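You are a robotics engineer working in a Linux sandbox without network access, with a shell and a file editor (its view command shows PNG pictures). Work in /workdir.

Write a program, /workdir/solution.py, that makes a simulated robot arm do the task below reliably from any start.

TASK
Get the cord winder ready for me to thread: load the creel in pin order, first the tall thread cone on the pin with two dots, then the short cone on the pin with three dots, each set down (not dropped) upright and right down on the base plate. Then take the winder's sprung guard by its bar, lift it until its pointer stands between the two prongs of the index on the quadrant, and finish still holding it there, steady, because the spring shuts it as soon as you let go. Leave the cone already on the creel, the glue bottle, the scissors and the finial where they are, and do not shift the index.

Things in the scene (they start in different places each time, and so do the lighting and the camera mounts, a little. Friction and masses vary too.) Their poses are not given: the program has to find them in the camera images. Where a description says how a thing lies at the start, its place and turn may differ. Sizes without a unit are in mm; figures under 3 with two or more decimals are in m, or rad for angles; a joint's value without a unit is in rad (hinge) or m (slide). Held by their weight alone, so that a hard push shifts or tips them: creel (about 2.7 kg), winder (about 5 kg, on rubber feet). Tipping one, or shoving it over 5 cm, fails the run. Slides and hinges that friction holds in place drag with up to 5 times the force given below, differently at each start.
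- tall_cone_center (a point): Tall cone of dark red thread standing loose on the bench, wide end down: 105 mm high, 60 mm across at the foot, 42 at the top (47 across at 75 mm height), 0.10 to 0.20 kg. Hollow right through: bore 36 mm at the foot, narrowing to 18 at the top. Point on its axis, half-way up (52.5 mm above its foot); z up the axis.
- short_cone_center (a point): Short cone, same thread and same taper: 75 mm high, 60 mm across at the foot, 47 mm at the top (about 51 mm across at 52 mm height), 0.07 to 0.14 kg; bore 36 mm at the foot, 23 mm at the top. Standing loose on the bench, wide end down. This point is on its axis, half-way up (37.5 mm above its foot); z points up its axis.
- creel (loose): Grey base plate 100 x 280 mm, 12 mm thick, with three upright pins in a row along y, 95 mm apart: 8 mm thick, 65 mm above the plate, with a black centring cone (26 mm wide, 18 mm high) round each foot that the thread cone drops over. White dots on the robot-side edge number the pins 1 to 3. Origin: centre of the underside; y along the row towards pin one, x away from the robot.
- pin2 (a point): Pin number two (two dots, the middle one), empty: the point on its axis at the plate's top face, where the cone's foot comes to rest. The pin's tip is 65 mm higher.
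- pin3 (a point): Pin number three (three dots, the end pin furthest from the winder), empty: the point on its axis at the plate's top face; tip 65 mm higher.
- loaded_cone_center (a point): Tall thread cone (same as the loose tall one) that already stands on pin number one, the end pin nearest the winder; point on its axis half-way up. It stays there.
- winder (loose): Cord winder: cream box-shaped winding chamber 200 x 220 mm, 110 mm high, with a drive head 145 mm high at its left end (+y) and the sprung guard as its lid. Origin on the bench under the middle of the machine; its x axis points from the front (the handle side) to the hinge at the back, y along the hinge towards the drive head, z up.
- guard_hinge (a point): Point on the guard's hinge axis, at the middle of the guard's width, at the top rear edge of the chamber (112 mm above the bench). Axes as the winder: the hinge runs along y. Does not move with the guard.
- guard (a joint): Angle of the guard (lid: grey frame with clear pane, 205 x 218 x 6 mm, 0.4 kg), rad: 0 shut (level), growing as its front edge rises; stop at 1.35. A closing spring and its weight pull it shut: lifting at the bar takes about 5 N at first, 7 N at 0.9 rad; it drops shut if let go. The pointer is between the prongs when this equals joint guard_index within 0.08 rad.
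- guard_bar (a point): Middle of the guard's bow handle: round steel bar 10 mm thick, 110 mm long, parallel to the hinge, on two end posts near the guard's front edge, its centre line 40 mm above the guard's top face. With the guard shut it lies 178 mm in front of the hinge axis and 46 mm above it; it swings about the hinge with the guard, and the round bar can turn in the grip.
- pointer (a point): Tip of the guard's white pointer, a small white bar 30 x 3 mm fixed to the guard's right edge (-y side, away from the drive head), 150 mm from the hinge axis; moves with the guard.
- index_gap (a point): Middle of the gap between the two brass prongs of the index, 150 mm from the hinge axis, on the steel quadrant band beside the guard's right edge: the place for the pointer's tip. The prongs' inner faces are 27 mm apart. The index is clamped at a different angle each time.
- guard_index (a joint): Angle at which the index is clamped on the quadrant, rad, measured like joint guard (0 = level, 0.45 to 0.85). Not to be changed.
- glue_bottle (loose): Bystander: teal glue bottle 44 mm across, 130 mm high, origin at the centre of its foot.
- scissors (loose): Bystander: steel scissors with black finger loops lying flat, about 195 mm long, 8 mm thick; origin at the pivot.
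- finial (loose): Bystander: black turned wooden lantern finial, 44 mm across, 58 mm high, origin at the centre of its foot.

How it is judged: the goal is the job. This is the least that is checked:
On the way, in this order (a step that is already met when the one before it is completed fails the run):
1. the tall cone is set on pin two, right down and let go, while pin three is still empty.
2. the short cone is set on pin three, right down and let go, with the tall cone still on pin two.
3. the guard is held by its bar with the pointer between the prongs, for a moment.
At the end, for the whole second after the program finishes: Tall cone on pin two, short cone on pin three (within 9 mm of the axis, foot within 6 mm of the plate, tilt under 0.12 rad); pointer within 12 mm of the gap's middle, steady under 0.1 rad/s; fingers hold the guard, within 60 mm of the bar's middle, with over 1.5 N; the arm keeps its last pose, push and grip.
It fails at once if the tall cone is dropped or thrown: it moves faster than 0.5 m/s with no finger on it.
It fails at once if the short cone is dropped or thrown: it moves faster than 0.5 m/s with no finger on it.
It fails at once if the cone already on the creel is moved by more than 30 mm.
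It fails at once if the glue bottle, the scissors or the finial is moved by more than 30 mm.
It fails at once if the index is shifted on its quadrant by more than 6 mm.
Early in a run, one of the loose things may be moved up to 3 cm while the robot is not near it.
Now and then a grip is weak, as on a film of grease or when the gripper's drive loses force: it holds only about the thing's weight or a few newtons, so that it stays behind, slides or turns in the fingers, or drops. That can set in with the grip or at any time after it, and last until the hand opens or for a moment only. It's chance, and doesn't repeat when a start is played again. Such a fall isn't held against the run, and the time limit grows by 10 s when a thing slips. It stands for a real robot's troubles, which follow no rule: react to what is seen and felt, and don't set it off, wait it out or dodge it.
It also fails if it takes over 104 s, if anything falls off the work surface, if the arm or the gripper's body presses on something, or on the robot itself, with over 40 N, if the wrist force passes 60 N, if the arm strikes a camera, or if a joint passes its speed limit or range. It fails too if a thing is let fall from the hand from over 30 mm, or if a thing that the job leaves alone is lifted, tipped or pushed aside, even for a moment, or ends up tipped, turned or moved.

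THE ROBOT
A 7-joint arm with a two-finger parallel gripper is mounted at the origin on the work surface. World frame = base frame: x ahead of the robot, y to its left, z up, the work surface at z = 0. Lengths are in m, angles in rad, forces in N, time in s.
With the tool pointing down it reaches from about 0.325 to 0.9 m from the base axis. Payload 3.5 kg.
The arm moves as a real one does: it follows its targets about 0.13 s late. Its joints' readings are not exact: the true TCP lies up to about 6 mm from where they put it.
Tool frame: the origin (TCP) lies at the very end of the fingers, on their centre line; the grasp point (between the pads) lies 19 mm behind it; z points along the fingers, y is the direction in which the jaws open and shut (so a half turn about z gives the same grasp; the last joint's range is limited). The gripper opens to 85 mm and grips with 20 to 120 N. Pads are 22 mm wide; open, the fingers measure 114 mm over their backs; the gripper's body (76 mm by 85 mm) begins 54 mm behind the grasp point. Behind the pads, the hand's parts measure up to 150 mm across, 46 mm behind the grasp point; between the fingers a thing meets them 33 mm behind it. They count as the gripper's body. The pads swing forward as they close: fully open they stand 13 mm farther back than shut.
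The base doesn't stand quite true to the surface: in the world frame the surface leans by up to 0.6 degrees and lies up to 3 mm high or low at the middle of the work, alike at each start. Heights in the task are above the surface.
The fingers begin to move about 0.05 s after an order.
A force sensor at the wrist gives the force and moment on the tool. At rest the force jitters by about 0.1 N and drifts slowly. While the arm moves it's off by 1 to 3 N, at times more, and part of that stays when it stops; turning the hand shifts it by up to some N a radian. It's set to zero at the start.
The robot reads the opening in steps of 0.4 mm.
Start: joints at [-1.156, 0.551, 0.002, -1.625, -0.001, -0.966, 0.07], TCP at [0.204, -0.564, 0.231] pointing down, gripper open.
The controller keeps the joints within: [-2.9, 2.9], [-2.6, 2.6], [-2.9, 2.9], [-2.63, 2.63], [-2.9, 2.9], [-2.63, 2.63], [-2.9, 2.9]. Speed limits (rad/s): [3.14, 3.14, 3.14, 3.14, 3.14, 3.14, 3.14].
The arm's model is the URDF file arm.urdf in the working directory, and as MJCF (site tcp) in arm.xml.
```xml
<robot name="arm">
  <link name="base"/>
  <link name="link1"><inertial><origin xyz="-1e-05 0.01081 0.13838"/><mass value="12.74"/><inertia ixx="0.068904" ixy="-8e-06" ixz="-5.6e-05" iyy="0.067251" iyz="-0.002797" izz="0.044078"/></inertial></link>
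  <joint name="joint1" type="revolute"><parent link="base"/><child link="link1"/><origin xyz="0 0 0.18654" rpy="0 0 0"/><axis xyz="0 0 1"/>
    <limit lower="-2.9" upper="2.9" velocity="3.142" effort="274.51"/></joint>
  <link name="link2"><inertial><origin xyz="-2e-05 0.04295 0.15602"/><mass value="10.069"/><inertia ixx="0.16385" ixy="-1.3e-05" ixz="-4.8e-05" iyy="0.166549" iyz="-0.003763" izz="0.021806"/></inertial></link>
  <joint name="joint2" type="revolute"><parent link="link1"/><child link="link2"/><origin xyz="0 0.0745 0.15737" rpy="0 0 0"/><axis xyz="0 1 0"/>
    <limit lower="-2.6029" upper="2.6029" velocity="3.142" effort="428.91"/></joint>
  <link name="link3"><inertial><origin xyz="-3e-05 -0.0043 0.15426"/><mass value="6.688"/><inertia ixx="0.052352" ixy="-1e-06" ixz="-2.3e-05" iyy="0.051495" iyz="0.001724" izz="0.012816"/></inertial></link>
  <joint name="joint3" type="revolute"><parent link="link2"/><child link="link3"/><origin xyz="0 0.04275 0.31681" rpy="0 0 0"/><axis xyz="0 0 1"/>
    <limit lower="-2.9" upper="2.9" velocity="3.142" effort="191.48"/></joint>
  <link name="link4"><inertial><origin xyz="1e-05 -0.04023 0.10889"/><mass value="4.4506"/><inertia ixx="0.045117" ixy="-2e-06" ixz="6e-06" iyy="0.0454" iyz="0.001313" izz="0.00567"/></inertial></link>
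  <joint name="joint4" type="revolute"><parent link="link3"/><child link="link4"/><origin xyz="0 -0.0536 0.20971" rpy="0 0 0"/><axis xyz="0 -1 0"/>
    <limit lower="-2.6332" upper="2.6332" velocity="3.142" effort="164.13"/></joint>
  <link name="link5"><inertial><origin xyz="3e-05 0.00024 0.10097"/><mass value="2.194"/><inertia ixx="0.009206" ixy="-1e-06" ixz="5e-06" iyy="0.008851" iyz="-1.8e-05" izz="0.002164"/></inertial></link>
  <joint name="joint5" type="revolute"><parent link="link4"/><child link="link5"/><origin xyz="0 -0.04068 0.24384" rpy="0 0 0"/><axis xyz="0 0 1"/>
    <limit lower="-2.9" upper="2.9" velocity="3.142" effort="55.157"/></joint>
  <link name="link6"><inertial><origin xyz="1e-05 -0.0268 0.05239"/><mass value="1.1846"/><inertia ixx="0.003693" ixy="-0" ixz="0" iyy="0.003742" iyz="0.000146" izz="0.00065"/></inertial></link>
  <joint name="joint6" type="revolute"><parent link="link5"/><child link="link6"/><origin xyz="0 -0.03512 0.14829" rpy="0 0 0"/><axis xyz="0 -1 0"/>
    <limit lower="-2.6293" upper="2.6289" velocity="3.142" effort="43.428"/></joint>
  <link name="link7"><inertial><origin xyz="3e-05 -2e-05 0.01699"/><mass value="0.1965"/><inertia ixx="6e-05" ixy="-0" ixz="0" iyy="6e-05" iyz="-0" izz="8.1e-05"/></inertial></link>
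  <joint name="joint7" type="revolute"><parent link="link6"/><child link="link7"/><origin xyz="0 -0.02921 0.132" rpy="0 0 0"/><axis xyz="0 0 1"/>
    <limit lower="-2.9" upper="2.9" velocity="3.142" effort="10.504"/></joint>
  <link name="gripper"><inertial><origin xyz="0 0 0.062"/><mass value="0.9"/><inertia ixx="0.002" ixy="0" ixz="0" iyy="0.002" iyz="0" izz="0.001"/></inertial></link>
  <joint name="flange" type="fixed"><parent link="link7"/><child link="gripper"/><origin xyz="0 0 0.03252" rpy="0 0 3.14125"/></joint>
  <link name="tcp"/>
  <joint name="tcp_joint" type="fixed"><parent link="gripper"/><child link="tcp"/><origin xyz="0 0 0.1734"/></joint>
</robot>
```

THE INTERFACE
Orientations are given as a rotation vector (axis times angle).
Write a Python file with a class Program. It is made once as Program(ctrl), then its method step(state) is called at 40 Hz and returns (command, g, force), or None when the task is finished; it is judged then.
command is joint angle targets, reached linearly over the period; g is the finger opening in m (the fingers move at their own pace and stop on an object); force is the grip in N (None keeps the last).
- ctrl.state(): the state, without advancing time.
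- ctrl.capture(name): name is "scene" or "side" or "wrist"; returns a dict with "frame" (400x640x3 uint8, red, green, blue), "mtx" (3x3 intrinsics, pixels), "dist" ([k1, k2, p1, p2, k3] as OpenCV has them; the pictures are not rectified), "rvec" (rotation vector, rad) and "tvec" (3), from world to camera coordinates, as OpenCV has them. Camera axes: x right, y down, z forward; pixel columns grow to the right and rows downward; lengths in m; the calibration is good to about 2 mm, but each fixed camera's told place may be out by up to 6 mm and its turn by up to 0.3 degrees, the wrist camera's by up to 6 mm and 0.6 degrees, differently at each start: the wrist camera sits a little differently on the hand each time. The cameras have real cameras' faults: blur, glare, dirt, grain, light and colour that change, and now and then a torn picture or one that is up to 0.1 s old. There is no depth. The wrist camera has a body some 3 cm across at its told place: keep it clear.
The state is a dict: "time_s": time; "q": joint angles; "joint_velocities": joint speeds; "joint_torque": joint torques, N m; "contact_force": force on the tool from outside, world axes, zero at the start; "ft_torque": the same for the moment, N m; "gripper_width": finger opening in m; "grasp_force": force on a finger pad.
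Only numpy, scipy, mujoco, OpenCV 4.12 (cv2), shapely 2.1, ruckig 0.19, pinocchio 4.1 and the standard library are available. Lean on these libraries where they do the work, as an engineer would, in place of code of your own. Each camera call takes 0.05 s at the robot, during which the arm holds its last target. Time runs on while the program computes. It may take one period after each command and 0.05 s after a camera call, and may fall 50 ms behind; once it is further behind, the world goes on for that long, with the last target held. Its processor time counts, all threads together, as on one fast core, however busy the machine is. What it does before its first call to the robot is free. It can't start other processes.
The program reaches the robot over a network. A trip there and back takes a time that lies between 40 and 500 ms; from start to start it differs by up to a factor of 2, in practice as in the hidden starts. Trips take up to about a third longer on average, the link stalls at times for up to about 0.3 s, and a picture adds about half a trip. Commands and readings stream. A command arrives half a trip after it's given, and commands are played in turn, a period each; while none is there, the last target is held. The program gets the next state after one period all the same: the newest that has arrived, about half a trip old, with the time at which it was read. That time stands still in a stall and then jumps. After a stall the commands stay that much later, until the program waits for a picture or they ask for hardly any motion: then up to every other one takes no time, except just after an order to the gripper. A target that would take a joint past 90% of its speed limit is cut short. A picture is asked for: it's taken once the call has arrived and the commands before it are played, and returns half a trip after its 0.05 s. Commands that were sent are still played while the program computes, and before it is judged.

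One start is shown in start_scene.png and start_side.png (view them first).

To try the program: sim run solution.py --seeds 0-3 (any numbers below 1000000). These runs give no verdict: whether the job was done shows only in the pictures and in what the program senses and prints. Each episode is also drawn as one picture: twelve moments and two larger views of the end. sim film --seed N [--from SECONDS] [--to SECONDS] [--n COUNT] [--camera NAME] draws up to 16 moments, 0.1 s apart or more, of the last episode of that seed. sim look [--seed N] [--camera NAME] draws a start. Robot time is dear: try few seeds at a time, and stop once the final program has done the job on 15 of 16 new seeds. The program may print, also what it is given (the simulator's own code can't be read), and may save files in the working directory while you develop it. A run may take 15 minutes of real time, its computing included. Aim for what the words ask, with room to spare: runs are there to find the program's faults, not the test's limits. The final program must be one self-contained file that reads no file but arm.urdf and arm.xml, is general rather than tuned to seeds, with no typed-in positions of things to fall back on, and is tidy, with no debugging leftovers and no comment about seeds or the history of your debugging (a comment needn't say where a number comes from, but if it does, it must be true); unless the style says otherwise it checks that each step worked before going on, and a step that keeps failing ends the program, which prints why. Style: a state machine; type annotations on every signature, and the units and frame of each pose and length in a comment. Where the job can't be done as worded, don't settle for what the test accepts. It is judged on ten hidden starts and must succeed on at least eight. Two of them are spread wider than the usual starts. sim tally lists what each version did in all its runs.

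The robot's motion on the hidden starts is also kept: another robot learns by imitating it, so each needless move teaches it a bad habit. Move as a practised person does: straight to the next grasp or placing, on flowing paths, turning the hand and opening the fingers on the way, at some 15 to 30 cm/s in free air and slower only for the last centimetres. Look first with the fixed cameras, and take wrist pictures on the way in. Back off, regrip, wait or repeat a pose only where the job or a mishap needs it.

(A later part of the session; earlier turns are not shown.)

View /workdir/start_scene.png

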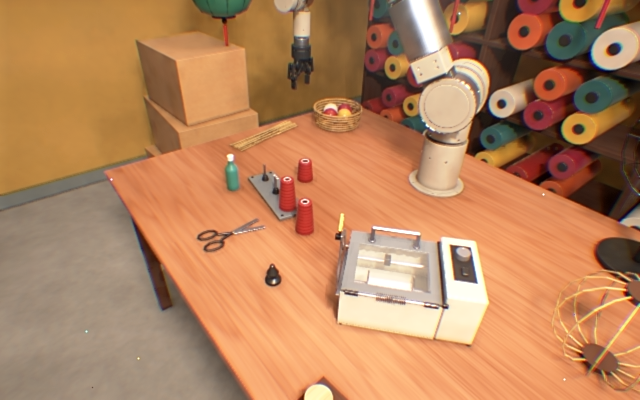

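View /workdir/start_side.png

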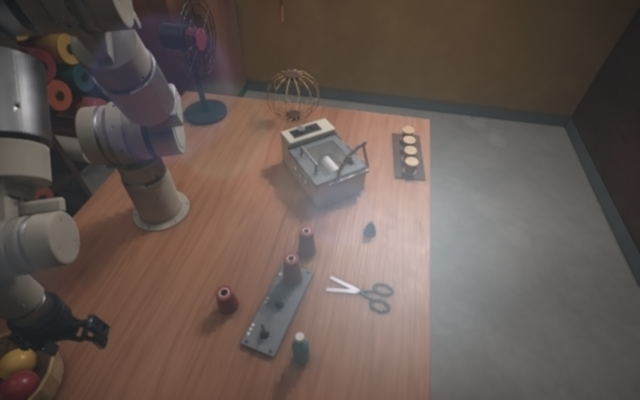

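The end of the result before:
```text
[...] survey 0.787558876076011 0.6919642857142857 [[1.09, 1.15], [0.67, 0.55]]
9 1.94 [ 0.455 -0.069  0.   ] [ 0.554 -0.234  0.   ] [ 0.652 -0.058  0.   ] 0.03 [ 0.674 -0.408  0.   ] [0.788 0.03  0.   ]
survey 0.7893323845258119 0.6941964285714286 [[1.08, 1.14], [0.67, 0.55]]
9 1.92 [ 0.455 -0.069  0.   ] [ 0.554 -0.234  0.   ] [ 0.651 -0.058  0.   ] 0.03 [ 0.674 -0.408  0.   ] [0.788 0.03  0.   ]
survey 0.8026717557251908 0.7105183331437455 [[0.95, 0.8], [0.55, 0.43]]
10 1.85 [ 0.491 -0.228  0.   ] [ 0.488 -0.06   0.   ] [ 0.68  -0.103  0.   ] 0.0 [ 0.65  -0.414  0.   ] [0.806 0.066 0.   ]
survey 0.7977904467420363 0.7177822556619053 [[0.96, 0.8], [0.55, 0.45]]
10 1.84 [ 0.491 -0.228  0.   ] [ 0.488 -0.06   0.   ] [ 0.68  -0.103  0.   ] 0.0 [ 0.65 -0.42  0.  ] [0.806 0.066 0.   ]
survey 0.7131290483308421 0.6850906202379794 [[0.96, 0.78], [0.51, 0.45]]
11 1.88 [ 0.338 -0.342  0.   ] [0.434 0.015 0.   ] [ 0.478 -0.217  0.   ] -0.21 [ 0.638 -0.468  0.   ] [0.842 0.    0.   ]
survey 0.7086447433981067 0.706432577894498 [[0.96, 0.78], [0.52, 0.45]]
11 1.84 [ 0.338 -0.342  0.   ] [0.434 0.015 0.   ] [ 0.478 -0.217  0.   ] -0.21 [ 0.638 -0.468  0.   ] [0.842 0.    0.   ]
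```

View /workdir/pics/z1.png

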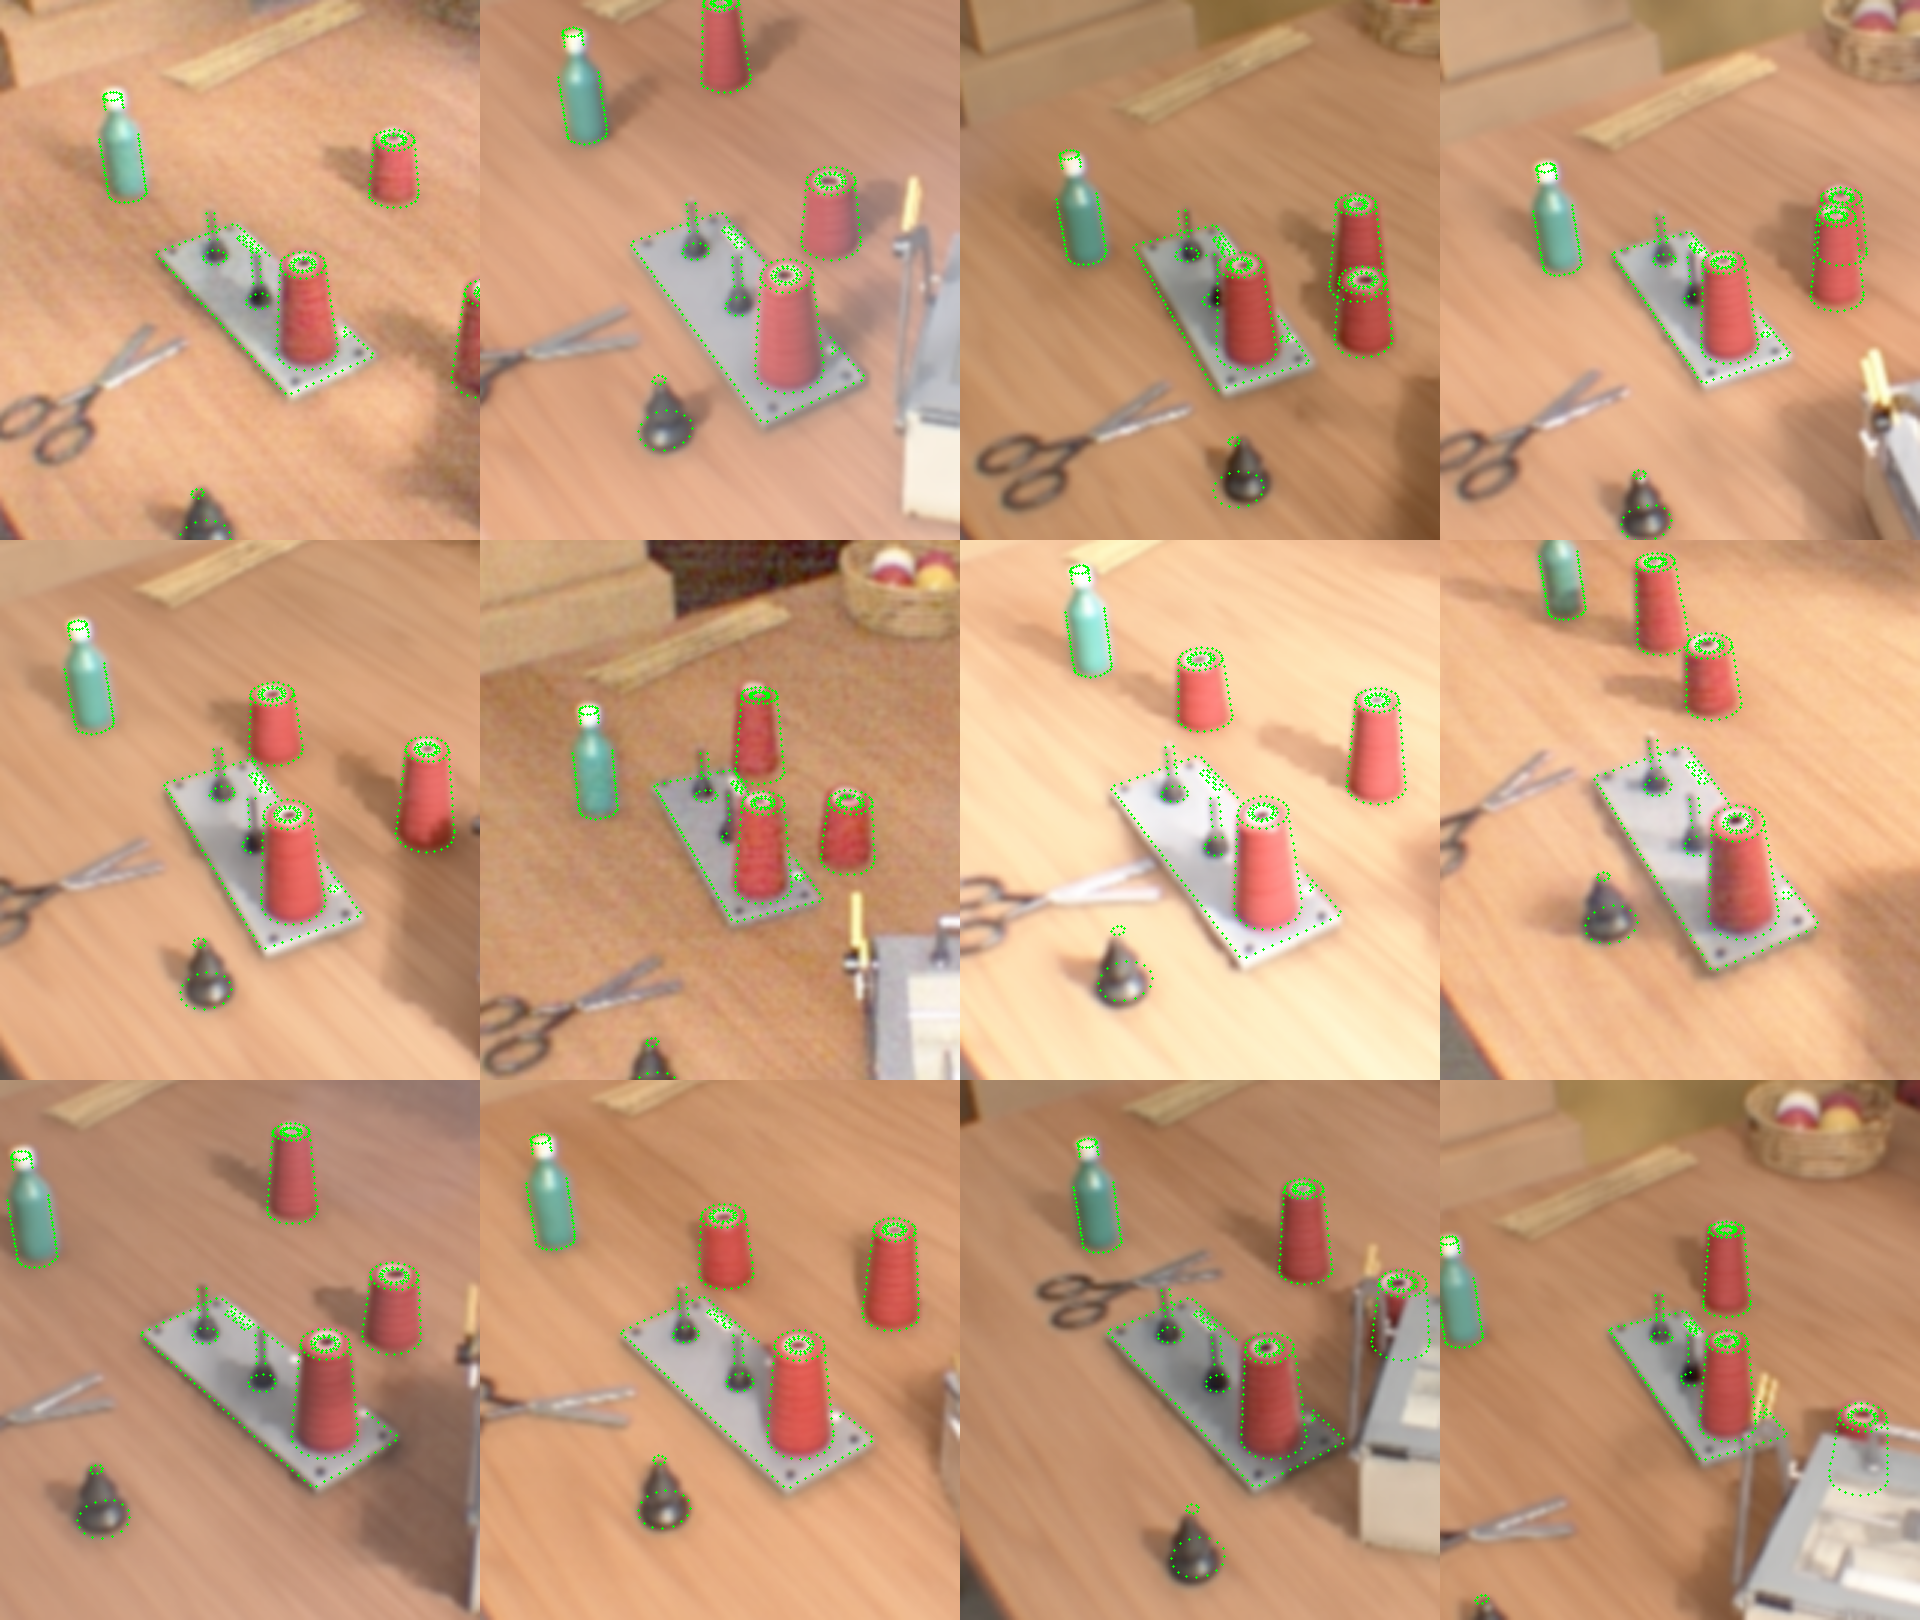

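```bash
cd /workdir; cat > dev/p2.py <<'E'


def refound(view: View, model: Model, pose: Pose, doubt: Sequence[float],
            yaws: Iterable[float] = (0.0,)) -> tuple[Pose, float]:
    """Fit a thing in a wrist picture; if it is not plainly at pose, look some 4 cm around."""
    best = view.fit(model, view.search(model, pose, 0.012, 0.002, blur=1.0), doubt)
    wide = view.search(model, pose, 0.044, 0.004 if len(list(yaws)) > 1 else 0.002, yaws)
    if np.linalg.norm((wide.p - best[0].p)[:2]) > 0.006 or abs(wrap(wide.yaw - best[0].yaw)) > 0.04:
        best = max(best, view.fit(model, wide, doubt), key=lambda f: f[1])
    return best


def angle_scores(view: View, model: Model, winder: Pose, angles: Array) -> Array:
    """Support for a part that turns about the guard's hinge, at each of angles (rad)."""
    shifts = grid([0.0], span(0.002, 0.001), [0.0]) @ winder.r.T
    poses = (winder @ swung(a) for a in angles)
    return np.array([view.support(placed(view.edges_seen(model, p), p), shifts, 0.8).max()
                     for p in poses])


# ---------------------------------------------------------------- the arm and its paths

RATE = 40.0          # Hz
OPEN = 0.085         # m
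PAD_BACK = 0.019     # m from the TCP back to the grasp point
FREE_SPEED = 0.28    # m/s
TURN_ARM = 0.2       # m of path that one rad of turning counts for


class Arm:
    """Kinematics of the TCP. Joint three is left alone, which fixes the elbow."""
    MOVING = [0, 1, 3, 4, 5, 6]

    def __init__(self) -> None:
        self.model = mujoco.MjModel.from_xml_path("arm.xml")
        self.data = mujoco.MjData(self.model)

    def tool(self, q: Array) -> Pose:
        self.data.qpos[:] = q
        mujoco.mj_kinematics(self.model, self.data)
        return Pose(self.data.site_xpos[0].copy(), self.data.site_xmat[0].reshape(3, 3).copy())

    def joints(self, goal: Pose, q: Array) -> Array | None:
        """Joint angles (rad) near q that put the TCP at goal; None if out of reach or range."""
        q, jacobian = q.copy(), np.zeros((6, 7))
        for _ in range(12):
            now = self.tool(q)
            error = np.r_[goal.p - now.p, cv2.Rodrigues(goal.r @ now.r.T)[0].ravel()]
            if np.abs(error).max() < 2e-5:
                return q if np.all(np.abs(q) < self.model.jnt_range[:, 1] - 0.05) else None
            mujoco.mj_comPos(self.model, self.data)
            mujoco.mj_jacSite(self.model, self.data, jacobian[:3], jacobian[3:], 0)
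            q[self.MOVING] += np.linalg.solve(jacobian[:, self.MOVING], error).clip(-0.4, 0.4)
        return None


def pointing_down(yaw: float) -> Array:
    """Tool orientation with the fingers down and the camera's side (tool x) towards yaw (rad)."""
    return turn(UP * yaw) @ np.diag([1.0, -1.0, -1.0])


def hand_boxes(opening: float, held: tuple[Cone, Pose] | None = None) -> list:
    """Boxes (mm, tool frame) round the fingers, their links, the body and a held cone."""
    y = opening / 2 / MM
    boxes = [((-12, y, -55), (12, y + 15, 0)), ((-12, -y - 15, -55), (12, -y, 0)),
             ((-20, y, -70), (20, y + 26, -40)), ((-20, -y - 26, -70), (20, -y, -40)),
             ((-20, -max(y + 33, 65), -120), (20, max(y + 33, 65), -55)),
             ((-38, -43, -175), (38, 43, -72))]
    if held:
        cone, grip = held
        ends = grip.to_parent([(0, 0, 0), (0, 0, cone.height * MM)]) / MM
        girth = cone.foot * np.sqrt(np.clip(1 - grip.r[:, 2] ** 2, 0, 1))
        boxes.append((ends.min(0) - girth, ends.max(0) + girth))
    return boxes


WRIST_BOXES = [((-50, -50, -330), (50, 50, -170)), ((35, -20, -165), (103, 20, -123))]  # mm, tool


def balls(pose: Pose, centres: Array, radii: float | Array) -> Array:
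    """Obstacle balls (x, y, z, radius in m) from centres and radii (mm) in the frame pose."""
    centres = pose.to_parent(np.array(centres) * MM)
    return np.c_[centres, np.broadcast_to(radii, len(centres)) * MM]


def column(pose: Pose, height: float, foot: float, top: float) -> Array:
    """Obstacle balls round a tapered column (mm) along the z axis of pose."""
    rings = [circle((0, 0, z), np.interp(z, (0, height), (foot, top)) - 3, 14)[:, 0] / MM
             for z in np.linspace(3, height - 3, 7)]
    return balls(pose, np.concatenate(rings + [[(0, 0, height - 3)]]), 3)


def winder_balls(winder: Pose) -> Array:
    """Obstacle balls over the winder, its bar, its quadrant and wherever the index may be."""
    box = grid(np.linspace(-100, 95, 12), np.linspace(-103, 187, 17), np.linspace(40, 112, 4))
    skin = box[(box[:, 2] > 111) | (box[:, 0] < -99) | (box[:, 1] < -102)]
    head = grid(np.linspace(-92, 92, 10), np.linspace(118, 186, 4), [150])
    bar = grid([-78], np.linspace(-55, 55, 12), [158])
    quadrant = [swung(a).to_parent((-r * MM, y * MM, 0)) / MM for a in np.arange(0, 1.5, 0.08)
                for r, y in ((124, -122), (140, -130), (162, -130)) if r < 130 or 0.3 < a < 1.0]
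    return np.concatenate([balls(winder, skin, 8), balls(winder, head, 8),
                           balls(winder, bar, 5), balls(winder, quadrant, 5)])


def clearance(tools: Sequence[Pose], boxes: Sequence, obstacles: Array) -> Array:
    """For each tool pose, the gap (m) between the boxes (mm, tool frame) and balls or bench."""
    low, high = np.float32(list(boxes) + WRIST_BOXES).transpose(1, 0, 2) * np.float32(MM)
    middle, half = (low + high) / 2, (high - low) / 2
    gaps = []
    for tool in tools:
        local = tool.to_local(obstacles[:, :3])
        near = (np.abs(local[:, :2]).max(1) < 0.16) & (local[:, 2] < 0.15)
        outside = np.abs(np.float32(local[near])[:, None] - middle) - half
        distance = np.linalg.norm(np.maximum(outside, 0), axis=2) + np.minimum(outside.max(2), 0)
        gaps.append((distance.min(1) - obstacles[near, 3]).min(initial=0.1))
    return np.array(gaps)


class Path:
    """Tool poses, closely spaced, with the distance (m) along them; turning counts as distance."""

    def __init__(self, points: Array, turns: Rotation) -> None:
        self.points, self.turns = points, turns
        steps = np.hypot(np.linalg.norm(np.diff(points, axis=0), axis=1),
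                         TURN_ARM * (turns[1:] * turns[:-1].inv()).magnitude())
        self.s = np.r_[0, np.cumsum(steps + 1e-9)]
        self.length = float(self.s[-1])
        self.slerp = Slerp(self.s, turns)

    @staticmethod
    def through(start: Pose, corners: Sequence[Array], end: Pose,
                straight: tuple[float, float] = (0.0, 0.0)) -> Path:
        """A curve that rounds the corners (m), with no turning in its first and last straight (m)."""
        control = np.array([start.p, *corners, end.p])
        degree = min(2, len(control) - 1)
        knots = np.r_[[0] * degree, np.linspace(0, 1, len(control) - degree + 1), [1] * degree]
        points = BSpline(knots, control, degree)(np.linspace(0, 1, 160))
        s = np.r_[0, np.cumsum(np.linalg.norm(np.diff(points, axis=0), axis=1) + 1e-9)]
        u = np.clip((s - straight[0]) / max(s[-1] - sum(straight), 1e-7), 0, 1)
        # The heading never swings through the half turn, where the last joint's range ends.
        lean = Rotation.from_matrix([pointing_down(p.yaw).T @ p.r for p in (start, end)])
        u = u * u * (3 - 2 * u)
        heading = [heading_of(p) for p in (start, end)]
        yaws = Rotation.from_rotvec(np.outer(np.interp(u, (0, 1), heading), UP))
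        return Path(points, yaws * Rotation.from_matrix(pointing_down(0)) * Slerp((0, 1), lean)(u))

    def at(self, s: float) -> Pose:
        s = min(max(s, 0.0), self.length)
        return Pose(np.array([np.interp(s, self.s, c) for c in self.points.T]),
                    self.slerp(s).as_matrix())

    def poses(self, step: float) -> list[Pose]:
        """Poses about step (m) apart, both ends among them."""
        return [self.at(s) for s in np.linspace(0, self.length, int(self.length / step) + 2)]

    def timed(self, speed: float, last: float = 0.0, slow: float = 0.0) -> list[float]:
        """Distance (m) at each tick: at speed (m/s), and at slow over the last stretch (m)."""
        legs = [(self.length, speed, 0.0)]
        if 0.005 < last < self.length - 0.005:
            legs = [(self.length - last, speed, slow), (self.length, slow, 0.0)]
        request, planner = ruckig.InputParameter(1), ruckig.Ruckig(1)
        request.max_acceleration, request.max_jerk = [0.8], [6.0]
        ticks, clock = [], 1 / RATE
        for end, top, final in legs:
            request.target_position, request.target_velocity = [end], [final]
            request.max_velocity = [top]
            leg = ruckig.Trajectory(1)
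            planner.calculate(request, leg)
            while clock < leg.duration:
                ticks.append(leg.at_time(clock)[0][0])
                clock += 1 / RATE
            clock -= leg.duration
            request.current_position, request.current_velocity = [end], [final]
        return ticks + [self.length]


def heading_of(tool: Pose) -> float:
    """The tool's yaw (rad), counted so that its cut lies where the last joint's range ends."""
    bearing = np.arctan2(tool.p[1], tool.p[0])
    return float(bearing + wrap(tool.yaw - bearing))


def transit(start: Pose, end: Pose, boxes: Sequence, obstacles: Array,
            rise: float = 0.0, fall: float = 0.0) -> Path:
    """The lowest arch from start to end that keeps clear; rise and fall (m) are upright ends."""
    ends = clearance([start, end], boxes, obstacles) - 0.004
    a, b = start.p + UP * rise, end.p + UP * fall
    across = np.linalg.norm((b - a)[:2])
    best: tuple[float, Path] | None = None
    for lift in (0.0, 0.02, 0.04, 0.06, 0.09, 0.12, 0.16, 0.2):
        top = max(a[2], b[2]) + lift
        corners = [a] if rise else []
        if lift:
            lead = (b - a) * (1, 1, 0) * min(0.25, 0.05 / (across + 1e-6))
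            corners += [np.r_[a[:2], top], np.r_[(a + lead)[:2], top],
                        np.r_[(b - lead)[:2], top], np.r_[b[:2], top]][::3]
        corners += [b] if fall else []
        path = Path.through(start, corners, end, (rise, fall / 2))
        tools = path.poses(0.015)
        away = np.array([[np.linalg.norm((t.p - e.p)[:2]) for e in (start, end)] for t in tools])
        wanted = np.minimum((ends + 0.3 * away).min(1), 0.03)
        slack = float((clearance(tools, boxes, obstacles) - wanted).min())
        if best is None or slack > best[0]:
            best = slack, path
        if slack >= 0:
            break
    return best[1]


# ---------------------------------------------------------------- the job

class Step(Enum):
    SURVEY = auto()
    REACH_CONE = auto()
    GRASP_CONE = auto()
    CARRY = auto()
    SET_DOWN = auto()
    FIND_CONE = auto()
    REACH_BAR = auto()
    GRASP_BAR = auto()
    LIFT_GUARD = auto()
    CHECK_POINTER = auto()
    DONE = auto()


class GiveUp(Exception):
    """The job cannot go on; the message says why."""


Moves = Generator[Command, None, Any]

JOBS = ((TALL, 2), (SHORT, 3))   # each cone and its pin, in order
TRIES = 4                        # failures of one step that end the program
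CONE_GRIP, BAR_GRIP = 30.0, 40.0  # N
GRIP_DEPTH = 0.040               # m of a cone's top that go between the fingers, from the TCP
CONE_OPENING, BAR_OPENING = 0.076, 0.040  # m, on the way in
BUMP = 12.0                      # N of unexpected force that stops a move
FINE = (0.01, 0.01, 0.004, 0.01, 0.01, 0.05)  # doubt of a thing in the wrist camera (m, rad)
FINE_ROUND = (0.01, 0.01, 0.003, 0, 0, 0)
ANGLES = np.arange(0.38, 0.93, 0.006)  # rad, where the index is looked for


class Program:
    """State machine. Each state is a generator that yields commands and returns the next."""

    def __init__(self, ctrl: Any) -> None:
        self.ctrl = ctrl
        self.arm = Arm()
        self.state: dict[str, Any] = ctrl.state()
        self.q = np.array(self.state["q"], float)  # joint targets, rad
        self.opening, self.grip = OPEN, CONE_GRIP  # gripper order: m, N
        self.scene: Scene | None = None
        self.mount: Pose | None = None  # wrist camera in the tool frame, as told
        self.mount_shift = np.zeros(3)  # m, tool frame: what the pads say must be added
        self.jobs = list(JOBS)
        self.held: Pose | None = None   # the held cone in the tool frame
        self.grip_width = 0.0           # m, opening when the fingers took hold
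        self.rise = 0.0                 # m the hand must go straight up before it moves on
        self.index_scores = np.zeros(len(ANGLES))
        self.angle = 0.0                # rad, guard angle that the hand's pose stands for
        self.bar_grip: Pose | None = None  # tool pose at which the bar was taken
        self.failures: dict[str, int] = {}
        self.moves = self.run()

    def step(self, state: dict[str, Any]) -> Command | None:
        self.state = state
        return next(self.moves, None)

    def run(self) -> Moves:
        states = {
            Step.SURVEY: self.survey, Step.REACH_CONE: self.reach_cone,
            Step.GRASP_CONE: self.grasp_cone, Step.CARRY: self.carry,
            Step.SET_DOWN: self.set_down, Step.FIND_CONE: self.find_cone,
            Step.REACH_BAR: self.reach_bar, Step.GRASP_BAR: self.grasp_bar,
            Step.LIFT_GUARD: self.lift_guard, Step.CHECK_POINTER: self.check_pointer}
        step = Step.SURVEY
        try:
            while step is not Step.DONE:
                print(f"{self.state['time_s']:5.1f} s  {step.name}")
                step = yield from states[step]()
            print("Done: the creel is loaded and the guard is held at the index.")
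        except GiveUp as reason:
            print(f"Stopped in {step.name}: {reason}")

    def failed(self, what: str, then: Step) -> Step:
        """Count a failure and name the state that deals with it, or give up."""
        self.failures[what] = self.failures.get(what, 0) + 1
        print(f"         {what}")
        if self.failures[what] >= TRIES:
            raise GiveUp(f"{what}, {TRIES} times")
        return then

    # ------------------------------------------------------------ sensing

    @property
    def target(self) -> Pose:
        """Where the TCP is told to be."""
        return self.arm.tool(self.q)

    @property
    def tool(self) -> Pose:
        """Where the joint readings put the TCP."""
        return self.arm.tool(np.array(self.state["q"]))

    @property
    def force(self) -> Array:
        return np.array(self.state["contact_force"], float)

    @property
    def width(self) -> float:
        return float(self.state["gripper_width"])

    @property
    def cone(self) -> Cone:
        return self.jobs[0][0]

    @property
    def pin(self) -> Array:
        """Where (m) the present cone's foot belongs."""
        return self.scene.creel.to_parent(PINS[self.jobs[0][1]])

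    def boxes(self, opening: float) -> list:
        return hand_boxes(opening, (self.cone, self.held) if self.held else None)

    def obstacles(self, but: Cone | None = None) -> Array:
        """Balls (m) over everything that stands up from the bench."""
        scene = self.scene
        parts = [winder_balls(scene.winder), column(scene.bottle, 130, 24, 18),
                 column(scene.finial, 58, 24, 16),
                 column(scene.creel @ Pose.level(PINS[1]), TALL.height, TALL.foot, TALL.top),
                 balls(scene.creel, grid(span(44, 22), span(134, 22), [6]), 6),
                 balls(scene.creel, grid([0], [0, -95], np.arange(25, 74, 12)), 4)]
        parts += [column(pose, cone.height, cone.foot, cone.top)
                  for cone, pose in scene.cones.items() if cone is not but]
        return np.concatenate(parts)

    def fixed_views(self) -> list[View]:
        return [View(self.ctrl.capture(name)) for name in ("scene", "side")]

    def wrist_view(self) -> View:
        """A wrist picture with the corrected camera pose and what the hand hides of it."""
        shot = self.ctrl.capture("wrist")
        tool = told_camera(shot) @ self.mount.inverse()
        view = View(shot, tool @ Pose(self.mount.p + self.mount_shift, self.mount.r))
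        view.hand = tool, self.boxes(self.width)
        return view

    def calibrate_wrist(self) -> bool:
        """Find how far the wrist camera sits from its told place, from the open pads."""
        view, tool = View(self.ctrl.capture("wrist")), self.tool
        self.mount = tool.inverse() @ view.camera
        pads, share = view.fit(pad_edges, view.search(pad_edges, tool, 0.009, 0.001, blur=1.0),
                               (0.004, 0.004, 0.002, 0, 0, 0), (3, 2, 2))
        self.mount_shift = -tool.to_local(pads.p)
        print("mount", self.mount_shift.round(4), share)  # DEV
        return share > 0.35

    def refit_creel(self, view: View) -> bool:
        loaded = [1] + [n for job in JOBS if job not in self.jobs for n in job[1:]]
        pose, share = refound(view, lambda eye: creel_edges(eye, loaded), self.scene.creel,
                              FINE, span(0.12, 0.06))
        print("creel", pose.p.round(4), round(pose.yaw, 3), pose.r[2].round(3), share)  # DEV
        if share > 0.45:
            self.scene.creel = pose
        return share > 0.45

    # ------------------------------------------------------------ moving

    def order(self, pose: Pose | None = None) -> Command:
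        """The command for this tick: the TCP to pose, or held where it is."""
        if pose is not None:
            q = self.arm.joints(pose, self.q)
            if q is None:
                raise GiveUp(f"the arm cannot reach {pose.p.round(3)}")
            self.q = q
        return self.q.copy(), self.opening, self.grip

    def wait(self, seconds: float, until: Callable[[], bool] = lambda: False) -> Moves:
        """Hold still; return whether until came true within seconds."""
        for _ in range(round(seconds * RATE)):
            if until():
                return True
            yield self.order()
        return False

    def settle(self) -> Moves:
        """Let the arm catch up with its target, so that a picture is sharp."""
        yield from self.wait(0.2)

    def follow(self, path: Path, speed: float = FREE_SPEED, last: float = 0.0, slow: float = 0.0,
               trouble: Callable[[], bool] = lambda: False,
               opening: float | None = None) -> Moves:
        """Run along path; return False if trouble stopped it. Once risen, go to opening (m)."""
        before = 0.0
        for s in path.timed(speed, last, slow):
            if trouble():
                for share in (0.7, 0.4, 0.15):
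                    yield self.order(path.at(before := before + share * stride))
                return False
            if opening is not None and s >= self.rise:
                self.opening = opening
            stride, before = s - before, s
            yield self.order(path.at(s))
        self.rise = 0.0
        return True

    def straight(self, end: Pose) -> Path:
        return Path.through(self.target, [], end)

    def bumped(self) -> Callable[[], bool]:
        """A test for force that was not there when it was made."""
        rest = self.force
        return lambda: bool(np.linalg.norm(self.force - rest) > BUMP)

    def close_fingers(self, grip: float, thinnest: float, thickest: float) -> Moves:
        """Grip with grip (N); return whether the fingers stopped between the two widths (m)."""
        self.opening, self.grip = 0.0, grip
        widths: list[float] = []

        def stopped() -> bool:
            widths.append(self.width)
            still = len(widths) > 3 and np.ptp(widths[-3:]) < 0.0005
            return still and self.width < thickest and self.state["grasp_force"] > 0.5 * grip or self.width < 0.002

        yield from self.wait(1.8, stopped)
        self.grip_width = self.width
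        return thinnest < self.width < thickest

    def open_fingers(self, opening: float) -> Moves:
        """Open to opening (m) and wait until the fingers are seen to have let go."""
        clear = min(self.width + 0.004, opening - 0.002)
        self.opening, self.held = opening, None
        if not (yield from self.wait(2.0, lambda: self.width > clear)):
            raise GiveUp("the fingers do not open")

    def best_yaw(self, tcp: Array, opening: float, obstacles: Array, liked: float) -> float:
        """The yaw (rad) nearest to liked at which the hand has room with its TCP at tcp (m)."""
        turns = span(np.pi * 0.6, np.pi / 20)
        room = clearance([Pose(tcp, pointing_down(liked + t)) for t in turns],
                         hand_boxes(opening), obstacles)
        bearing = np.arctan2(tcp[1], tcp[0])
        room[np.abs(wrap(liked + turns - bearing)) > 2.5] = -1  # the last joint's range
        return float(liked + turns[np.argmax(np.minimum(room, 0.03) - 0.006 * np.abs(turns))])

    def grasp_pose(self, liked: float) -> Pose:
        """Tool pose that takes the present cone from above, at a yaw near liked (rad)."""
        foot = self.scene.cones[self.cone].p
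        tcp = foot + UP * (self.cone.height * MM - GRIP_DEPTH)
        return Pose(tcp, pointing_down(
            self.best_yaw(tcp, CONE_OPENING, self.obstacles(but=self.cone), liked)))

    # ------------------------------------------------------------ states

    def survey(self) -> Moves:
        """Find everything with the fixed cameras and calibrate the wrist camera."""
        yield self.order()
        if not self.calibrate_wrist():
            return self.failed("the pads are not clear in the wrist picture", Step.SURVEY)
        self.scene = survey(self.fixed_views())
        if self.scene is None:
            return self.failed("the fixed cameras do not show every thing", Step.SURVEY)
        print("scene", [p.p.round(3) for p in self.scene.cones.values()], self.scene.creel.p.round(3), self.scene.winder.p.round(3))  # DEV
        return Step.REACH_CONE

    def reach_cone(self) -> Moves:
        """Go to just above the cone and find it in the wrist camera."""
        grasp = self.grasp_pose(self.scene.creel.yaw - np.pi / 2)
        above = Pose(grasp.p + UP * (GRIP_DEPTH + 0.04), grasp.r)
        path = transit(self.target, above, self.boxes(CONE_OPENING), self.obstacles(), self.rise)
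        if not (yield from self.follow(path, trouble=self.bumped(), opening=CONE_OPENING)):
            raise GiveUp("the hand ran into something")
        yield from self.settle()
        view = self.wrist_view()
        pose, share = refound(view, self.cone.edges, self.scene.cones[self.cone], FINE_ROUND)
        print("cone", pose.p.round(4), share)  # DEV
        if share < 0.4:
            return self.failed(f"the {self.cone.name} is not where it was seen", Step.FIND_CONE)
        self.scene.cones[self.cone] = pose
        return Step.GRASP_CONE

    def grasp_cone(self) -> Moves:
        """Come down round the cone's top and grip it."""
        cone = self.cone
        grasp = self.grasp_pose(self.target.yaw)
        over = grasp.p + UP * (GRIP_DEPTH + 0.02)
        path = Path.through(self.target, [over, grasp.p + UP * GRIP_DEPTH], grasp, (0, GRIP_DEPTH))
        self.rise = GRIP_DEPTH + 0.01
        if not (yield from self.follow(path, 0.16, trouble=self.bumped())):
            return self.failed(f"the hand touched down beside the {cone.name}", Step.FIND_CONE)
        self.rise = GRIP_DEPTH + 0.01
        if not (yield from self.close_fingers(CONE_GRIP, 2 * cone.top * MM, 2 * cone.foot * MM)):
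            yield from self.open_fingers(CONE_OPENING)
            return self.failed(f"the fingers missed the {cone.name}", Step.FIND_CONE)
        self.held = grasp.inverse() @ self.scene.cones[cone]
        print("grasp", grasp.p.round(4), round(grasp.yaw, 2), self.width, cone.height_at(self.width), self.state["grasp_force"], self.force.round(1))  # DEV
        return Step.CARRY

    def cone_lost(self) -> bool:
        return self.width < 2 * self.cone.top * MM - 0.002

    def carry(self) -> Moves:
        """Take the cone to just above its pin and find the creel in the wrist camera."""
        obstacles = self.obstacles(but=self.cone)
        depth = self.held.p[2]
        yaw = self.best_yaw(self.pin + UP * depth, self.grip_width + 0.016, obstacles,
                            self.scene.creel.yaw - np.pi / 2)
        above = Pose(self.pin + UP * (PIN_TOP + 0.022 + depth), pointing_down(yaw))
        path = transit(self.target, above, self.boxes(self.grip_width), obstacles, 0.03)
        bumped = self.bumped()
        yield from self.follow(path, trouble=lambda: self.cone_lost() or bumped())
        if bumped():
            raise GiveUp("the hand ran into something")
        yield from self.settle()
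        if self.cone_lost():
            return self.failed(f"the {self.cone.name} slipped from the fingers", Step.FIND_CONE)
        while not self.refit_creel(self.wrist_view()):
            self.failed("the creel is not clear in the wrist picture", Step.CARRY)
            yield self.order()
        return Step.SET_DOWN

    def set_down(self) -> Moves:
        """Lower the cone over its pin until the plate is felt, then let go."""
        cone, pin = self.cone, self.pin
        slid = cone.height_at(self.width) - cone.height_at(self.grip_width)
        seat = Pose(pin + UP * (self.held.p[2] + slid), self.target.r)
        print("seat", seat.p.round(4), self.width, slid)  # DEV
        lined_up = seat.p + UP * (PIN_TOP - PLATE_TOP + 0.008)
        path = Path.through(self.target, [lined_up + UP * 0.01, lined_up],
                            Pose(seat.p + UP * 0.004, seat.r))
        rest = self.force
        touched = lambda: self.force[2] - rest[2] > 4.0
        arrived = yield from self.follow(path, 0.14, 0.012, 0.04,
                                         lambda: touched() or self.cone_lost())
        if arrived:
            creep = self.straight(Pose(seat.p - UP * 0.008, seat.r))
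            yield from self.follow(creep, 0.007, trouble=lambda: touched() or self.cone_lost())
        miss = self.tool.p[2] - seat.p[2]
        print("touch", round(miss, 4), (self.force - rest).round(1), self.target.p[2] - self.tool.p[2])  # DEV
        if self.cone_lost():
            return self.failed(f"the {cone.name} slipped from the fingers", Step.FIND_CONE)
        if not touched() or abs(miss) > 0.008:
            raise GiveUp("not seated")
        yield self.order(Pose(np.r_[seat.p[:2], self.tool.p[2]], seat.r))
        yield from self.open_fingers(self.grip_width + 0.016)
        self.scene.cones[cone] = Pose.level(pin)
        self.rise = GRIP_DEPTH + 0.01
        del self.jobs[0]
        return Step.REACH_CONE if self.jobs else Step.REACH_BAR

    def find_cone(self) -> Moves:
        yield from self.wait(1.0)
        self.fixed_views(); self.wrist_view()
        raise GiveUp("todo")

    def bar_pose(self, angle: float) -> Pose:
        """Tool pose, fingers down and camera over the quadrant, with the guard at angle (rad)."""
        winder = self.scene.winder
        bar = (winder @ swung(angle)).to_parent(BAR)
        return Pose(bar - UP * PAD_BACK, pointing_down(winder.yaw - np.pi / 2))

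    def reach_bar(self) -> Moves:
        """Go to above the bar; find the winder and its index in the wrist camera."""
        grasp = self.bar_pose(0.0)
        above = Pose(grasp.p + UP * 0.085, grasp.r)
        path = transit(self.target, above, self.boxes(self.opening), self.obstacles(), self.rise)
        if not (yield from self.follow(path, trouble=self.bumped(), opening=BAR_OPENING)):
            raise GiveUp("the hand ran into something")
        yield from self.settle()
        view = self.wrist_view()
        winder, share = refound(view, winder_edges, self.scene.winder, FINE, span(0.12, 0.06))
        print("winder", winder.p.round(4), round(winder.yaw, 3), winder.r[2].round(3), share)  # DEV
        if share < 0.4:
            return self.failed("the winder is not clear in the wrist picture", Step.REACH_BAR)
        self.scene.winder = winder
        self.index_scores += angle_scores(view, index_edges, winder, ANGLES)
        print("index", ANGLES[self.index_scores.argmax()], self.index_scores.max())  # DEV
        return Step.GRASP_BAR

    def grasp_bar(self) -> Moves:
        """Come down astride the bar and grip it."""
        grasp = self.bar_pose(0.0)
        path = Path.through(self.target, [grasp.p + UP * 0.06, grasp.p + UP * 0.035], grasp, (0, 0.035))
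        arrived = yield from self.follow(path, 0.16, trouble=self.bumped())
        self.rise = 0.04
        if not arrived:
            return self.failed("the hand touched down beside the bar", Step.REACH_BAR)
        if not (yield from self.close_fingers(BAR_GRIP, 0.006, 0.014)):
            yield from self.open_fingers(BAR_OPENING)
            return self.failed("the fingers missed the bar", Step.REACH_BAR)
        print("bar", self.width, self.force.round(1))  # DEV
        self.angle, self.aim = 0.0, float(ANGLES[self.index_scores.argmax()])
        return Step.LIFT_GUARD

    def bar_lost(self) -> bool:
        return self.width < 0.005

    def lift_guard(self) -> Moves:
        """Swing the guard about its hinge to the angle aimed at."""
        tools = [self.bar_pose(a) for a in np.linspace(self.angle, self.aim, 80)]
        path = Path(np.array([t.p for t in tools]), Rotation.from_matrix([t.r for t in tools]))
        yield from self.follow(path, 0.12, trouble=self.bar_lost)
        yield from self.settle()
        self.angle = self.aim
        return Step.CHECK_POINTER

    def check_pointer(self) -> Moves:
        """Look whether the pointer stands between the prongs; if not, aim again."""
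        view = self.wrist_view()
        winder = self.scene.winder
        scores = angle_scores(view, index_edges, winder, ANGLES)
        angles = self.angle + span(0.2, 0.006)
        guard = angle_scores(view, guard_edges, winder, angles)
        print("check", self.angle, ANGLES[scores.argmax()], scores.max(), angles[guard.argmax()], guard.max(), self.force.round(1), self.width)  # DEV
        yield from self.wait(0.3)
        return Step.DONE
E
sed -i 's/from scipy.spatial.transform import Rotation$/from scipy.spatial.transform import Rotation, Slerp/' dev/p1.py
cat > dev/logtail.py <<'E'


import pickle as _pk, time as _t
_Base = Program
class _Ctrl:
    def __init__(s, c): s.c = c; s.shots = []; s.prog = None
    def state(s): return s.c.state()
    def capture(s, n):
        r = s.c.capture(n); p = s.prog
        import copy
        s.shots.append((n, r, p.state, dict(vars(p.scene), cones={c.name: (v.p, v.r) for c, v in p.scene.cones.items()}, **{k: (getattr(p.scene, k).p, getattr(p.scene, k).r) for k in ('creel', 'winder', 'bottle', 'finial')}) if p.scene else None, p.mount_shift, (p.held.p, p.held.r) if p.held else None, len(p.jobs)))
        return r
class Program(_Base):
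    def __init__(s, c):
        s._c = _Ctrl(c); s._c.prog = s; s._log = []; super().__init__(s._c)
    def step(s, st):
        r = super().step(st)
        if r is None:
            for n in ('scene', 'side'): s._c.capture(n)
            _pk.dump((s._log, s._c.shots), open('/workdir/data/tmp_%d.pkl' % (_t.time() * 1000), 'wb'))
        else: s._log.append((st, r))
        return r
E
cat > dev/go.sh <<'E'
#!/bin/bash
# usage: go.sh seed... : logged runs
cd /workdir; [ -f dev/p2.py ] && cat dev/p1.py dev/p2.py > solution.py
cat solution.py dev/logtail.py $EXTRA > dev/logged.py
for s in "$@"; do rm -f data/tmp_*; sim run dev/logged.py --seeds $s-$s; mv data/tmp_* data/r$s$TAG.pkl; done
E
chmod +x dev/go.sh
cat > dev/dry.py <<'E'
# kinematic dry run against recorded start pictures: catches crashes and shows the timing of the plan
import sys,pickle,time;sys.path.insert(0,'.')
import solution as S, numpy as np
for i in map(int,sys.argv[1:]):
    d=pickle.load(open(f'data/s{i}.pkl','rb'))
    class C:
        def state(s): return d['state']
        def capture(s,n): return d[n+'0']
    S.refound=lambda v,m,p,*a:(p,1.)
    P=S.Program(C());st=dict(d['state']);n=0;qs=[];worst=0;ts=[]
    while True:
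        t=time.time();r=P.step(st);ts.append(time.time()-t)
        if r is None: break
        n+=1;qs.append(r[0]);w=r[1] if r[1]>0 else (.05 if P.jobs else .01)
        f=np.zeros(3)
        if P.held is not None and (P.target@P.held).p[2]<.012 and np.linalg.norm(P.target.p[:2]-P.pin[:2])<.01: f[2]=6
        st=dict(st,q=r[0],time_s=n/40,gripper_width=w,grasp_force=r[2]*(r[1]==0),contact_force=f)
    qs=np.array(qs);print('ticks',n,'vmax',np.abs(np.diff(qs,axis=0)).max(0).round(3)*40,'amax',np.abs(np.diff(qs,2,axis=0)).max(0).round(4)*1600,'slow',np.round([t for t in ts if t>.025],2))
E
cat dev/p1.py dev/p2.py > solution.py; export OMP_NUM_THREADS=1 OPENBLAS_NUM_THREADS=1; python dev/dry.py 0; python dev/dry.py 1 2 3 4 5 6 7 8 9 10 11 | grep -E "ticks|Stop|grasp|Error"
```

```text
  0.0 s  SURVEY
mount [ 0.0018 -0.002   0.0038] 0.6777777777777778
survey 0.7627398746978442 0.5710290827740492 [[1.02, 0.96], [0.52, 0.51]]
scene [array([0.512, 0.039, 0.   ]), array([ 0.383, -0.276,  0.   ])] [ 0.63  -0.181  0.   ] [0.49  0.267 0.   ]
  0.0 s  REACH_CONE
cone [0.512 0.039 0.   ] 1.0
  3.2 s  GRASP_CONE
grasp [0.512 0.039 0.065] -1.6 0.05 0.0583333333333333 30.0 [0. 0. 0.]
  4.1 s  CARRY
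creel [ 0.6305 -0.1811  0.    ] -0.03 [0. 0. 1.] 1.0
  6.3 s  SET_DOWN
seat [ 0.6305 -0.1811  0.077 ] 0.05 0.0
touch -0.0003 [0. 0. 6.] 0.0
  8.2 s  REACH_CONE
cone [ 0.383 -0.276  0.   ] 1.0
 10.2 s  GRASP_CONE
grasp [ 0.383 -0.276  0.035] -1.6 0.05 0.05769230769230767 30.0 [0. 0. 0.]
 11.2 s  CARRY
creel [ 0.6305 -0.1811  0.    ] -0.03 [0. 0. 1.] 1.0
 13.1 s  SET_DOWN
seat [ 0.6277 -0.2761  0.047 ] 0.05 0.0
touch -0.0003 [0. 0. 6.] 0.0
 15.1 s  REACH_BAR
winder [0.4904 0.2671 0.    ] 0.582 [0. 0. 1.] 1.0
index 0.38 0.0
 18.3 s  GRASP_BAR
bar 0.01 [0. 0. 0.]
 19.3 s  LIFT_GUARD
 20.4 s  CHECK_POINTER
check 0.38 0.38 0.0 0.182 0.0 [0. 0. 0.] 0.01
Done: the creel is loaded and the guard is held at the index.
ticks 826 vmax [0.64 0.52 0.   0.76 0.   0.76 0.84] amax [ 5.92  4.48  0.   19.68  0.   15.52  5.92] slow [1.05 0.04 0.03 0.03 0.08 0.11]
grasp [ 0.434 -0.423  0.065] -1.7 0.05 0.0583333333333333 30.0 [0. 0. 0.]
grasp [ 0.53  -0.09   0.035] -1.7 0.05 0.05769230769230767 30.0 [0. 0. 0.]
ticks 738 vmax [0.52 0.52 0.   0.8  0.   0.72 1.04] amax [ 5.44  5.28  0.   16.96  0.   11.84  5.44] slow [1.46 0.03 0.05 0.03 0.03 0.03 0.1  0.12]
grasp [ 0.473 -0.144  0.065] -1.8 0.05 0.0583333333333333 30.0 [0. 0. 0.]
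grasp [ 0.527 -0.066  0.035] -1.49 0.05 0.05769230769230767 30.0 [0. 0. 0.]
ticks 783 vmax [0.56 0.48 0.   0.8  0.   0.76 1.  ] amax [ 5.92  4.32  0.   14.88  0.   11.04  3.68] slow [1.27 0.03 0.05 0.03 0.06 0.03 0.1  0.12]
grasp [ 0.428 -0.174  0.065] -1.76 0.05 0.0583333333333333 30.0 [0. 0. 0.]
grasp [ 0.365 -0.243  0.035] -1.76 0.05 0.05769230769230767 30.0 [0. 0. 0.]
ticks 765 vmax [0.6  0.6  0.   0.8  0.   0.84 1.  ] amax [ 3.04  4.8   0.   19.2   0.16 14.24  3.04] slow [1.06 0.03 0.03 0.08 0.09]
grasp [ 0.503 -0.048  0.065] -1.77 0.05 0.0583333333333333 30.0 [0. 0. 0.]
grasp [ 0.539 -0.267  0.035] -1.93 0.05 0.05769230769230767 30.0 [0. 0. 0.]
ticks 754 vmax [0.6  0.48 0.   0.76 0.   0.76 0.96] amax [ 7.2   4.32  0.   10.72  0.   13.44  5.6 ] slow [1.06 0.03 0.08 0.1 ]
grasp [ 0.41  -0.378  0.065] -1.8 0.05 0.0583333333333333 30.0 [0. 0. 0.]
grasp [ 0.434 -0.168  0.035] -2.59 0.05 0.05769230769230767 30.0 [0. 0. 0.]
ticks 750 vmax [0.52 0.52 0.   0.52 0.   0.68 1.24] amax [ 3.2   2.56  0.   10.4   0.   10.08  8.8 ] slow [1.05 0.04 0.03 0.04 0.03 0.08 0.1 ]
grasp [ 0.488 -0.039  0.065] -1.71 0.05 0.0583333333333333 30.0 [0. 0. 0.]
grasp [ 0.548 -0.258  0.035] -1.71 0.05 0.05769230769230767 30.0 [0. 0. 0.]
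ticks 775 vmax [0.6  0.48 0.   0.8  0.   0.76 0.92] amax [ 8.    4.48  0.   10.88  0.   12.64  7.84] slow [1.12 0.03 0.04 0.11 0.1 ]
grasp [ 0.551 -0.357  0.065] -1.72 0.05 0.0583333333333333 30.0 [0. 0. 0.]
grasp [ 0.572 -0.219  0.035] -1.72 0.05 0.05769230769230767 30.0 [0. 0. 0.]
ticks 771 vmax [0.48 0.4  0.   0.56 0.   0.6  0.92] amax [ 6.88  3.04  0.   13.92  0.   13.6   6.88] slow [1.41 0.03 0.04 0.03 0.03 0.08 0.1 ]
grasp [ 0.353 -0.291  0.065] -1.58 0.05 0.0583333333333333 30.0 [0. 0. 0.]
grasp [ 0.428 -0.033  0.035] -1.58 0.05 0.05769230769230767 30.0 [0. 0. 0.]
ticks 744 vmax [0.6  0.6  0.   0.76 0.   0.84 0.92] amax [ 5.92  4.64  0.   17.12  0.16 12.32  5.92] slow [1.1  0.03 0.03 0.03 0.08 0.08]
grasp [ 0.455 -0.069  0.065] -1.54 0.05 0.0583333333333333 30.0 [0. 0. 0.]
grasp [ 0.554 -0.234  0.035] -1.54 0.05 0.05769230769230767 30.0 [0. 0. 0.]
ticks 753 vmax [0.64 0.52 0.   0.8  0.   0.8  0.84] amax [ 8.    4.64  0.    9.12  0.   12.64  8.  ] slow [1.07 0.03 0.03 0.12 0.15]
grasp [ 0.491 -0.228  0.065] -1.57 0.05 0.0583333333333333 30.0 [0. 0. 0.]
grasp [ 0.488 -0.06   0.035] -1.73 0.05 0.05769230769230767 30.0 [0. 0. 0.]
ticks 757 vmax [0.52 0.52 0.   0.84 0.   0.76 0.84] amax [ 3.2   6.72  0.   22.24  0.   15.52  3.2 ] slow [1.59 0.03 0.03 0.06 0.03 0.04 0.06 0.14 0.17]
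grasp [ 0.338 -0.342  0.065] -1.78 0.05 0.0583333333333333 30.0 [0. 0. 0.]
grasp [0.434 0.015 0.035] -1.78 0.05 0.05769230769230767 30.0 [0. 0. 0.]
ticks 762 vmax [0.6  0.6  0.   0.48 0.   0.76 1.16] amax [11.04  3.2   0.   12.16  0.16 12.   11.2 ] slow [1.21 0.04 0.05 0.03 0.08 0.1 ]
```

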